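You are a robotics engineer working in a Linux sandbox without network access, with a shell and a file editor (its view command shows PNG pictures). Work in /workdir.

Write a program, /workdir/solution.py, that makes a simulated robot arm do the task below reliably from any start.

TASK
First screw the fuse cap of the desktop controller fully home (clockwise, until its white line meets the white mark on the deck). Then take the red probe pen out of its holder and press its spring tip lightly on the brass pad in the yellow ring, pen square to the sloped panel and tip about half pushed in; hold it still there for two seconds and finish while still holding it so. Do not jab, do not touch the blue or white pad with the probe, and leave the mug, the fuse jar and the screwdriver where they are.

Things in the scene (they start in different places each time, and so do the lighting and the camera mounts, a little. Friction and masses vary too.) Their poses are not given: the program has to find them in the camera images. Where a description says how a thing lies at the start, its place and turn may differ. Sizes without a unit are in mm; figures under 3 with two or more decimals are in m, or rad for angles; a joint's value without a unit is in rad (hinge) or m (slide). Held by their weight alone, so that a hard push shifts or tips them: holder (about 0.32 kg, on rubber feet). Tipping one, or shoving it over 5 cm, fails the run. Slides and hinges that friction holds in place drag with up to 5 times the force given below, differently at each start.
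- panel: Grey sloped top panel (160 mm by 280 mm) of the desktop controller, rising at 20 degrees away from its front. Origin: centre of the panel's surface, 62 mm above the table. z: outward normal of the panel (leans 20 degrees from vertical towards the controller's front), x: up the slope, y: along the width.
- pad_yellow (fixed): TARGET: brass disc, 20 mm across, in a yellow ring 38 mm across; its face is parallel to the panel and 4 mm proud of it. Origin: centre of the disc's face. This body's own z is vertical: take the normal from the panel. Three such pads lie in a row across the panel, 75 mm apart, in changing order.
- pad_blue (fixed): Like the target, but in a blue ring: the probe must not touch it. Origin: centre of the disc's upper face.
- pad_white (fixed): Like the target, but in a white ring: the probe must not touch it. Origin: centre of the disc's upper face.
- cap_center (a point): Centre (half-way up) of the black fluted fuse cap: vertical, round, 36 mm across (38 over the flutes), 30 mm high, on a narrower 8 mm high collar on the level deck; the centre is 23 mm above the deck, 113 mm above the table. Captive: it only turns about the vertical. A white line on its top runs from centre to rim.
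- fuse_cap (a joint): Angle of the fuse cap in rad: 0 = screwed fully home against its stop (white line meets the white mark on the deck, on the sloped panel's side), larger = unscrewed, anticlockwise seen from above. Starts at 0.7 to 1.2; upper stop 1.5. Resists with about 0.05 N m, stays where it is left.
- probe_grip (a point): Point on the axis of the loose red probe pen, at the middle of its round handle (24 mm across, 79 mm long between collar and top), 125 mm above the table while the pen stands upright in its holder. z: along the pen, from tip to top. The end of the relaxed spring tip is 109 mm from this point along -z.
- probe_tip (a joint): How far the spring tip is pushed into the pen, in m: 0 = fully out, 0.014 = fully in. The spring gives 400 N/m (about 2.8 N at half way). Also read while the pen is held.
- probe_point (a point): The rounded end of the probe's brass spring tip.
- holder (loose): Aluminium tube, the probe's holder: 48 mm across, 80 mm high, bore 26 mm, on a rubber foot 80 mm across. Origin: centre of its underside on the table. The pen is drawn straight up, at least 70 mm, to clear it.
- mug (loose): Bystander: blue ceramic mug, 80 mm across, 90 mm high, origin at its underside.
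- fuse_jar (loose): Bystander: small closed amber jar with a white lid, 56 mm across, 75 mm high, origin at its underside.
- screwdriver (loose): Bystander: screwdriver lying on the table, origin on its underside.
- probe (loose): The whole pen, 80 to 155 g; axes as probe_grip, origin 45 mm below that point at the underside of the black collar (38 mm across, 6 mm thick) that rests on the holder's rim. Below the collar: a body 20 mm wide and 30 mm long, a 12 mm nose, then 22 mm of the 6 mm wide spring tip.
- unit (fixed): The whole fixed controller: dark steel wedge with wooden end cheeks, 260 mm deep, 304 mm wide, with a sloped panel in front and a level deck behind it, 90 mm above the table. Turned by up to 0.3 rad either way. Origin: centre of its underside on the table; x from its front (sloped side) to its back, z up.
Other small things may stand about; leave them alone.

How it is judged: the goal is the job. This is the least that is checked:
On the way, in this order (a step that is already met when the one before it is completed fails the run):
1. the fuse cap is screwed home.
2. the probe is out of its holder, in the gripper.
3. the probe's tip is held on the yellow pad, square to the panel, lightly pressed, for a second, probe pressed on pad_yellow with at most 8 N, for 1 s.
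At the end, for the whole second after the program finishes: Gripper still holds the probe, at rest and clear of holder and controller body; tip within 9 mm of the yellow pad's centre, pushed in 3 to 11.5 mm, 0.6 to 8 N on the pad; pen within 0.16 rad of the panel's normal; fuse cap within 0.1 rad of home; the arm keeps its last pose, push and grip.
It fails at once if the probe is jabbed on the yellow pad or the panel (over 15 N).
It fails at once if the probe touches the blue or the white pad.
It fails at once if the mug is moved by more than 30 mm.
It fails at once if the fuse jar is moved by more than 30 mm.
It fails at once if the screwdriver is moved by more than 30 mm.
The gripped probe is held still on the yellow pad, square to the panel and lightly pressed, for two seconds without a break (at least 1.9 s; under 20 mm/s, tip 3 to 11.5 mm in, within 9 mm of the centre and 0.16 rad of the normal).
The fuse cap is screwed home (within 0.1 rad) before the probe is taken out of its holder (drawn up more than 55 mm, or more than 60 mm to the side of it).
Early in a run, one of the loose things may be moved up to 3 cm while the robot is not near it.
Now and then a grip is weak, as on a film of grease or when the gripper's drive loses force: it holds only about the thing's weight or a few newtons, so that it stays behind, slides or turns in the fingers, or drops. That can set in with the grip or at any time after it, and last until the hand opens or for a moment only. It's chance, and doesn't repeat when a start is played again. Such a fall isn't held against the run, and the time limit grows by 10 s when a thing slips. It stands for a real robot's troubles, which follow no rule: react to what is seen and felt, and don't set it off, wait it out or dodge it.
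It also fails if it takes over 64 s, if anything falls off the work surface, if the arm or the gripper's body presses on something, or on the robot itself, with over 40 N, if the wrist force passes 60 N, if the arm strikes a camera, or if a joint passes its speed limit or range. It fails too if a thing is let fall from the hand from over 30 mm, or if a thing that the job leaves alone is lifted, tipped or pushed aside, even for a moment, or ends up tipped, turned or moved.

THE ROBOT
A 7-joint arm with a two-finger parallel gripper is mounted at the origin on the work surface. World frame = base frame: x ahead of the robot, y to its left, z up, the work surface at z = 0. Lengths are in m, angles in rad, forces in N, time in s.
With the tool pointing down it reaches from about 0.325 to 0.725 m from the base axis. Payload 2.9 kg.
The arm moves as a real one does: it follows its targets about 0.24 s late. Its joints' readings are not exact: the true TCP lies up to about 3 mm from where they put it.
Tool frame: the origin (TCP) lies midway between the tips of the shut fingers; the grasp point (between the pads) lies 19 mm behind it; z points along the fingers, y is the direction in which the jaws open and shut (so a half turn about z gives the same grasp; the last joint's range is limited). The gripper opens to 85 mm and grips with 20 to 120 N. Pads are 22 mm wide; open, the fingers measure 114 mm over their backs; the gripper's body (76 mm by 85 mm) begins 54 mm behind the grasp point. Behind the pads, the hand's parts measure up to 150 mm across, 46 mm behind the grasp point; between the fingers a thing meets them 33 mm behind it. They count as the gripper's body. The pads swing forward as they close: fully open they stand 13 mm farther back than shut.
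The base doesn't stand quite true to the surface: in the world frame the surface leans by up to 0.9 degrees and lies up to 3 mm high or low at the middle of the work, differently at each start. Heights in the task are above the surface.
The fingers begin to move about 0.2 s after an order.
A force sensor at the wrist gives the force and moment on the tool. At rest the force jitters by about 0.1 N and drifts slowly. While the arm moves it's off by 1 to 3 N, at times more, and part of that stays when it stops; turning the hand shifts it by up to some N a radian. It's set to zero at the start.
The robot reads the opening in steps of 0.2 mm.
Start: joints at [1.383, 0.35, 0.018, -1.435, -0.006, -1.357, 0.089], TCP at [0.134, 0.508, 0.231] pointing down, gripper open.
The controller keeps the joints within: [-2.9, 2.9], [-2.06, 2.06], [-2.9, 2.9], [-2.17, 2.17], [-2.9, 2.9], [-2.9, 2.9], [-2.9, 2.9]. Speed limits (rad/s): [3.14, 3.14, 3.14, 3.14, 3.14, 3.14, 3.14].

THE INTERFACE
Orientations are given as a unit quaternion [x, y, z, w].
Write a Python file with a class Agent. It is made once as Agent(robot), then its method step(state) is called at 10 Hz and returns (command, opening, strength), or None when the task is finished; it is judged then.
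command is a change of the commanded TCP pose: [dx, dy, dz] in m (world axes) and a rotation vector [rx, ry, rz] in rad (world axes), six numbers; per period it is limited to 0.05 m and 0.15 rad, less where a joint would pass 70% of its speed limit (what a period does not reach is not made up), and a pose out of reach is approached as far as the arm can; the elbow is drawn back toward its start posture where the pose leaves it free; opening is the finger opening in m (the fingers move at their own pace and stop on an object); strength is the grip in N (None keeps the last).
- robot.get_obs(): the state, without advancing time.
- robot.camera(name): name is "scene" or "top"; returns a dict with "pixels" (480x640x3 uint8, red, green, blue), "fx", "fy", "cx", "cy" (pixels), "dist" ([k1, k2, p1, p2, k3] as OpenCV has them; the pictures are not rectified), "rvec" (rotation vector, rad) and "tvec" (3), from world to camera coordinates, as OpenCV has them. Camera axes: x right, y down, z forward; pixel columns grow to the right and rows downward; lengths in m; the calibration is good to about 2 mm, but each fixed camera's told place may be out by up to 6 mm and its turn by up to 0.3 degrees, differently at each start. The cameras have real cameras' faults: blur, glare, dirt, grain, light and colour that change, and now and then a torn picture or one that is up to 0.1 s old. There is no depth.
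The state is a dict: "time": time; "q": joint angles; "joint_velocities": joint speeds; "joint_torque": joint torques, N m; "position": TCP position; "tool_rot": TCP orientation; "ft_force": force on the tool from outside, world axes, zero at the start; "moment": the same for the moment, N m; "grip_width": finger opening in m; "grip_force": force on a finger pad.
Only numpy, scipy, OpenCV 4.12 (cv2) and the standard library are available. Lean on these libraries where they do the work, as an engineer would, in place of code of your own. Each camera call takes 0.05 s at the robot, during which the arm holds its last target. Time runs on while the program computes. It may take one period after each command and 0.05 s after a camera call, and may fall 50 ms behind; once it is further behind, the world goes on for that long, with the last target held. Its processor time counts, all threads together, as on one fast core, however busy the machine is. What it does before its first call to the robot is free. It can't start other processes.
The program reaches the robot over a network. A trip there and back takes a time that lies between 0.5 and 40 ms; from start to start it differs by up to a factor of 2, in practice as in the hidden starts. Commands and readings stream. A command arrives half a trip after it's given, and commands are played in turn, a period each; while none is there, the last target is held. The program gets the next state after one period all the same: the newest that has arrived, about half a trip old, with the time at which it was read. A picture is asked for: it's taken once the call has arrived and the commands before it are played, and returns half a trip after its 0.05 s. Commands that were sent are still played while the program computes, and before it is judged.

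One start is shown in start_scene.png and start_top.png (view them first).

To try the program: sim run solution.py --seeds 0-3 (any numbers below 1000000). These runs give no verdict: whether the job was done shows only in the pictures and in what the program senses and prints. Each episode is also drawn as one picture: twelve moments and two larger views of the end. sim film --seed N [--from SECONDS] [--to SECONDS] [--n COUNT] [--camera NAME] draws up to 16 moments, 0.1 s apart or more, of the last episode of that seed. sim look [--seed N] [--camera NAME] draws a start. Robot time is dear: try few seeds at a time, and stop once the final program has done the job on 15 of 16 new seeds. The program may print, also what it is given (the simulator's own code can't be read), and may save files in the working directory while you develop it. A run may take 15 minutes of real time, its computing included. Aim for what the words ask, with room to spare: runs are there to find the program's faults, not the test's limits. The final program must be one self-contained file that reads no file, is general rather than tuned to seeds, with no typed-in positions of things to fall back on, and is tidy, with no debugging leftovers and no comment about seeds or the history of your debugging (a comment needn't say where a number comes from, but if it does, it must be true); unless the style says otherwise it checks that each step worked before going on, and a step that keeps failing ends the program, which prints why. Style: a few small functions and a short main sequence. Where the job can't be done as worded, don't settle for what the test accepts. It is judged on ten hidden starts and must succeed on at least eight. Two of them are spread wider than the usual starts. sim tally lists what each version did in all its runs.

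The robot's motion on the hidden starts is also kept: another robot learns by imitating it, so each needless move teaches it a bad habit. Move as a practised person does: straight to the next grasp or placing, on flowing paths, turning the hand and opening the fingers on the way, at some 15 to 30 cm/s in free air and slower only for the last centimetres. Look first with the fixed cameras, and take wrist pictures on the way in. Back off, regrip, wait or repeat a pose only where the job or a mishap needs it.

View /workdir/start_scene.png

View /workdir/start_top.png

```bash
cd /workdir; ls -la; sim --help; sim run --help; sim look --help; sim film --help; nproc; python3 -V
```

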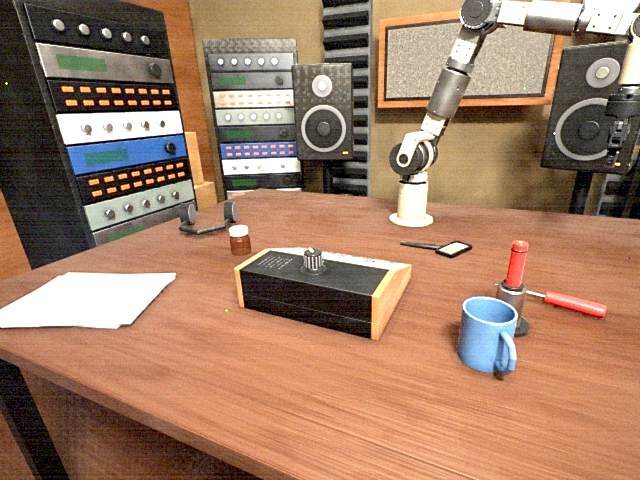

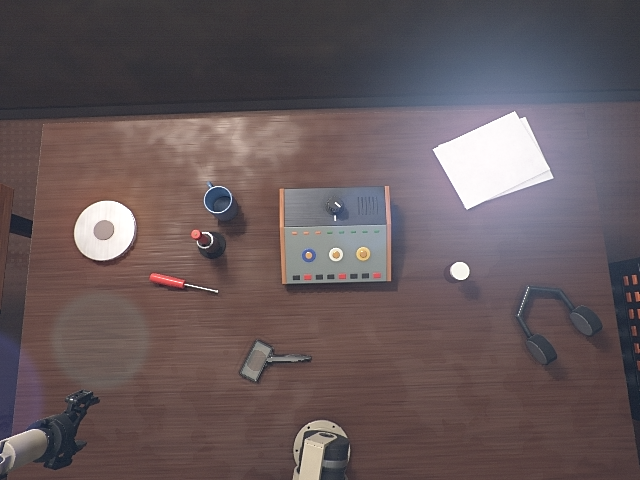

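```text
total 964
drwxr-xr-x  3 agent agent   4096 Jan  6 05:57 .
drwxr-xr-x 23 root  root    4096 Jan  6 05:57 ..
drwxr-xr-x  2 agent agent   4096 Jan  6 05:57 pics
-rw-r--r--  1 agent agent 574021 Jan  1  1970 start_scene.png
-rw-r--r--  1 agent agent 396754 Jan  1  1970 start_top.png
usage: sim [-h] {run,look,film,tally} ...

positional arguments:
  {run,look,film,tally}

options:
  -h, --help            show this help message and exit
usage: sim run [-h] [--seeds SEEDS] [--film] program

positional arguments:
  program

options:
  -h, --help     show this help message and exit
  --seeds SEEDS
  --film
usage: sim look [-h] [--seed SEED] [--camera CAMERA]

options:
  -h, --help       show this help message and exit
  --seed SEED
  --camera CAMERA
usage: sim film [-h] [--seed SEED] [--from START] [--to STOP] [--n N]
                [--camera CAMERA]

options:
  -h, --help       show this help message and exit
  --seed SEED
  --from START
  --to STOP
  --n N
  --camera CAMERA
4
Python 3.13.15
```

```bash
cd /workdir; mkdir -p data; cat > cap.py <<'E'
import pickle,time,os,numpy as np
class Agent:
    def __init__(s,robot):
        s.r=robot
    def step(s,st):
        d={'top':[s.r.camera('top') for _ in range(4)],'scene':[s.r.camera('scene') for _ in range(4)],'st':st}
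        n=len(os.listdir('data'))
        pickle.dump(d,open('data/%03d_%d.pkl'%(n,int(d['top'][0]['pixels'].sum())%1000),'wb'))
        for k in('top','scene'):print({a:b for a,b in d[k][0].items() if a!='pixels'})
        print(st)
        return None
E
time sim run cap.py --seeds 0-3; ls data pics; sim look --seed 5 --camera top
```

```text
seed 0: ran (1.72 s)
  peaks (forces smoothed over 0.04 s; joint_speed as a share of its limit): {'wrist_N': 0.01, 'joint_speed': 0.0}
  printed:
    {'fx': 432.1133333333333, 'fy': 431.56666666666666, 'cx': 324.15333333333336, 'cy': 239.78666666666666, 'dist': array([-0.0562 ,  0.06441,  0.0006 ,  0.00081, -0.02084]), 'rvec': array([ 2.1087912 , -2.12558318,  0.19910031]), 'tvec': array([-0.03726518,  0.55241964,  1.13871434])}
    {'fx': 347.22, 'fy': 347.22, 'cx': 337.1933333333333, 'cy': 243.21333333333334, 'dist': array([0., 0., 0., 0., 0.]), 'rvec': array([ 1.24265613,  1.87198351, -1.16000287]), 'tvec': array([ 0.22472527, -0.12169059,  1.24694122])}
    {'time': 0.0, 'q': array([ 1.38017573,  0.35471561,  0.02223461, -1.43476363, -0.00615475,
           -1.35551889,  0.09072419]), 'joint_velocities': array([-0.00355738, -0.00155212, -0.0028298 ,  0.00087731,  0.0012883 ,
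            0.00568424,  0.00043874]), 'joint_torque': array([-3.17864697e-02, -2.37157367e+01, -1.56010810e+00,  1.71866624e+01,
           -2.08133516e+00, -7.68772778e-02,  1.01774046e-02]), 'position': array([0.1338223 , 0.50845656, 0.22842913]), 'tool_rot': array([ 7.92539121e-01,  6.09818214e-01, -1.79993961e-03,  4.97851664e-04]), 'ft_force': array([0., 0., 0.]), 'moment': array([-0.00140651, -0.00090978, -0.00211562]), 'grip_force': 0.0, 'grip_width': 0.08537399999999999}
seed 1: ran (1.72 s)
  peaks (forces smoothed over 0.04 s; joint_speed as a share of its limit): {'wrist_N': 0.46, 'joint_speed': 0.0}
  printed:
    {'fx': 432.1133333333333, 'fy': 431.56666666666666, 'cx': 324.15333333333336, 'cy': 239.78666666666666, 'dist': array([-0.0562 ,  0.06441,  0.0006 ,  0.00081, -0.02084]), 'rvec': array([ 2.07474167, -2.16486189,  0.19721397]), 'tvec': array([-0.00267863,  0.54979497,  1.16181399])}
    {'fx': 347.22, 'fy': 347.22, 'cx': 337.1933333333333, 'cy': 243.21333333333334, 'dist': array([0., 0., 0., 0., 0.]), 'rvec': array([ 1.25307076,  1.79708225, -1.17780127]), 'tvec': array([ 0.19479347, -0.11371145,  1.2399404 ])}
    {'time': 0.0, 'q': array([ 1.38722829e+00,  3.49802718e-01,  2.24397275e-02, -1.43476259e+00,
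           -1.10321711e-03, -1.35635592e+00,  9.10263688e-02]), 'joint_velocities': array([-0.00486691, -0.00123374,  0.00299173,  0.00432805,  0.00191395,
            0.00267468,  0.00129858]), 'joint_torque': array([-7.14431332e-01, -3.50782665e+01, -1.29955426e+00,  1.72674109e+01,
           -1.12991134e+00,  1.94803415e-02,  9.99655035e-03]), 'position': array([0.12855999, 0.50935108, 0.23074592]), 'tool_rot': array([ 0.79074147,  0.6121412 , -0.00197687, -0.00267632]), 'ft_force': array([0., 0., 0.]), 'moment': array([ 0.00208771, -0.00477659,  0.0014132 ]), 'grip_force': 0.0, 'grip_width': 0.08537399999999999}
seed 2: ran (1.72 s)
  peaks (forces smoothed over 0.04 s; joint_speed as a share of its limit): {'wrist_N': 0.01, 'joint_speed': 0.0}
  printed:
    {'fx': 432.1133333333333, 'fy': 431.56666666666666, 'cx': 324.15333333333336, 'cy': 239.78666666666666, 'dist': array([-0.0562 ,  0.06441,  0.0006 ,  0.00081, -0.02084]), 'rvec': array([ 2.14044436, -2.10635483,  0.22999396]), 'tvec': array([-0.04933247,  0.55374243,  1.15858394])}
    {'fx': 347.22, 'fy': 347.22, 'cx': 337.1933333333333, 'cy': 243.21333333333334, 'dist': array([0., 0., 0., 0., 0.]), 'rvec': array([ 1.25178235,  1.86824574, -1.19963233]), 'tvec': array([ 0.25087598, -0.13298836,  1.25391848])}
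    {'time': 0.0, 'q': array([ 1.37903526,  0.354727  ,  0.02221676, -1.43476578, -0.0061589 ,
           -1.35558695,  0.09072666]), 'joint_velocities': array([ 0.00242109,  0.0012201 ,  0.00217089, -0.00182007,  0.00124997,
            0.00080945,  0.00075188]), 'joint_torque': array([ 4.05981154e-02, -2.37894574e+01, -1.53504564e+00,  1.71722424e+01,
           -2.07147411e+00, -1.30220427e-01, -1.76365701e-03]), 'position': array([0.1344079 , 0.5082783 , 0.22842326]), 'tool_rot': array([ 7.92892243e-01,  6.09358905e-01, -1.82684561e-03,  5.28218427e-04]), 'ft_force': array([0., 0., 0.]), 'moment': array([ 0.00052578,  0.00274305, -0.00149397]), 'grip_force': 0.0, 'grip_width': 0.08537399999999999}
seed 3: ran (1.72 s)
  peaks (forces smoothed over 0.04 s; joint_speed as a share of its limit): {'wrist_N': 0.34, 'joint_speed': 0.0}
  printed:
    {'fx': 432.1133333333333, 'fy': 431.56666666666666, 'cx': 324.15333333333336, 'cy': 239.78666666666666, 'dist': array([-0.0562 ,  0.06441,  0.0006 ,  0.00081, -0.02084]), 'rvec': array([ 2.14399211, -2.09672005,  0.180273  ]), 'tvec': array([-0.02654334,  0.53017413,  1.16607749])}
    {'fx': 347.22, 'fy': 347.22, 'cx': 337.1933333333333, 'cy': 243.21333333333334, 'dist': array([0., 0., 0., 0., 0.]), 'rvec': array([ 1.27035934,  1.86557207, -1.1748408 ]), 'tvec': array([ 0.2375285 , -0.14248821,  1.24946352])}
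    {'time': 0.0, 'q': array([ 1.37863686e+00,  3.54761140e-01,  2.21417607e-02, -1.43461354e+00,
           -9.59450510e-04, -1.35558440e+00,  9.13574465e-02]), 'joint_velocities': array([-0.01014313,  0.00309653, -0.00821408, -0.00052492, -0.00599644,
           -0.00181795,  0.00022244]), 'joint_torque': array([ 1.10746800e-01, -2.37887915e+01, -1.33822330e+00,  1.71295473e+01,
           -1.17465162e+00, -1.17758056e-01,  1.22981729e-02]), 'position': array([0.13307923, 0.50848234, 0.22820454]), 'tool_rot': array([ 0.79356378,  0.60847549, -0.00349759, -0.00136719]), 'ft_force': array([0., 0., 0.]), 'moment': array([-0.00138946, -0.00193161, -0.00295376]), 'grip_force': 0.0, 'grip_width': 0.08537399999999999}
4 run
data:
000_20.pkl
001_45.pkl
002_180.pkl
003_991.pkl

pics:
picture: /workdir/pics/look_1.png

real	0m19.484s
user	0m0.061s
sys	0m0.020s
```

```bash
cd /workdir; sim run cap.py --seeds 4-15 | grep -c ran; cat > v.py <<'E'
import pickle,glob,cv2,numpy as np
from scipy.spatial.transform import Rotation as R
D=[pickle.load(open(f,'rb')) for f in sorted(glob.glob('data/*.pkl'))]
for k in('top','scene'):
    for d in D[:4]:
        c=d[k][0];print(k,-R.from_rotvec(c['rvec']).inv().apply(c['tvec']))
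    ims=[d[k][0]['pixels'][...,::-1] for d in D]
    if k=='top': ims=[i[100:400,120:520] for i in ims]
    else: ims=[i[170:470,200:640] for i in ims]
    cv2.imwrite(f'pics/all_{k}.png',np.vstack([np.hstack(ims[i*4:i*4+4]) for i in range(4)]))
E
python3 v.py
```

View /workdir/pics/all_top.png

View /workdir/pics/all_scene.png

```text
12
top [ 0.32297472 -0.04771404  1.22337125]
top [ 0.31329172 -0.02294529  1.24607501]
top [ 0.31107213 -0.03214713  1.24246793]
top [ 0.32059851 -0.02590513  1.24444323]
scene [1.17561176 0.23111595 0.42976141]
scene [1.19371254 0.2365573  0.41476165]
scene [1.18783779 0.22361686 0.420617  ]
scene [1.18303168 0.21359494 0.37833877]
```

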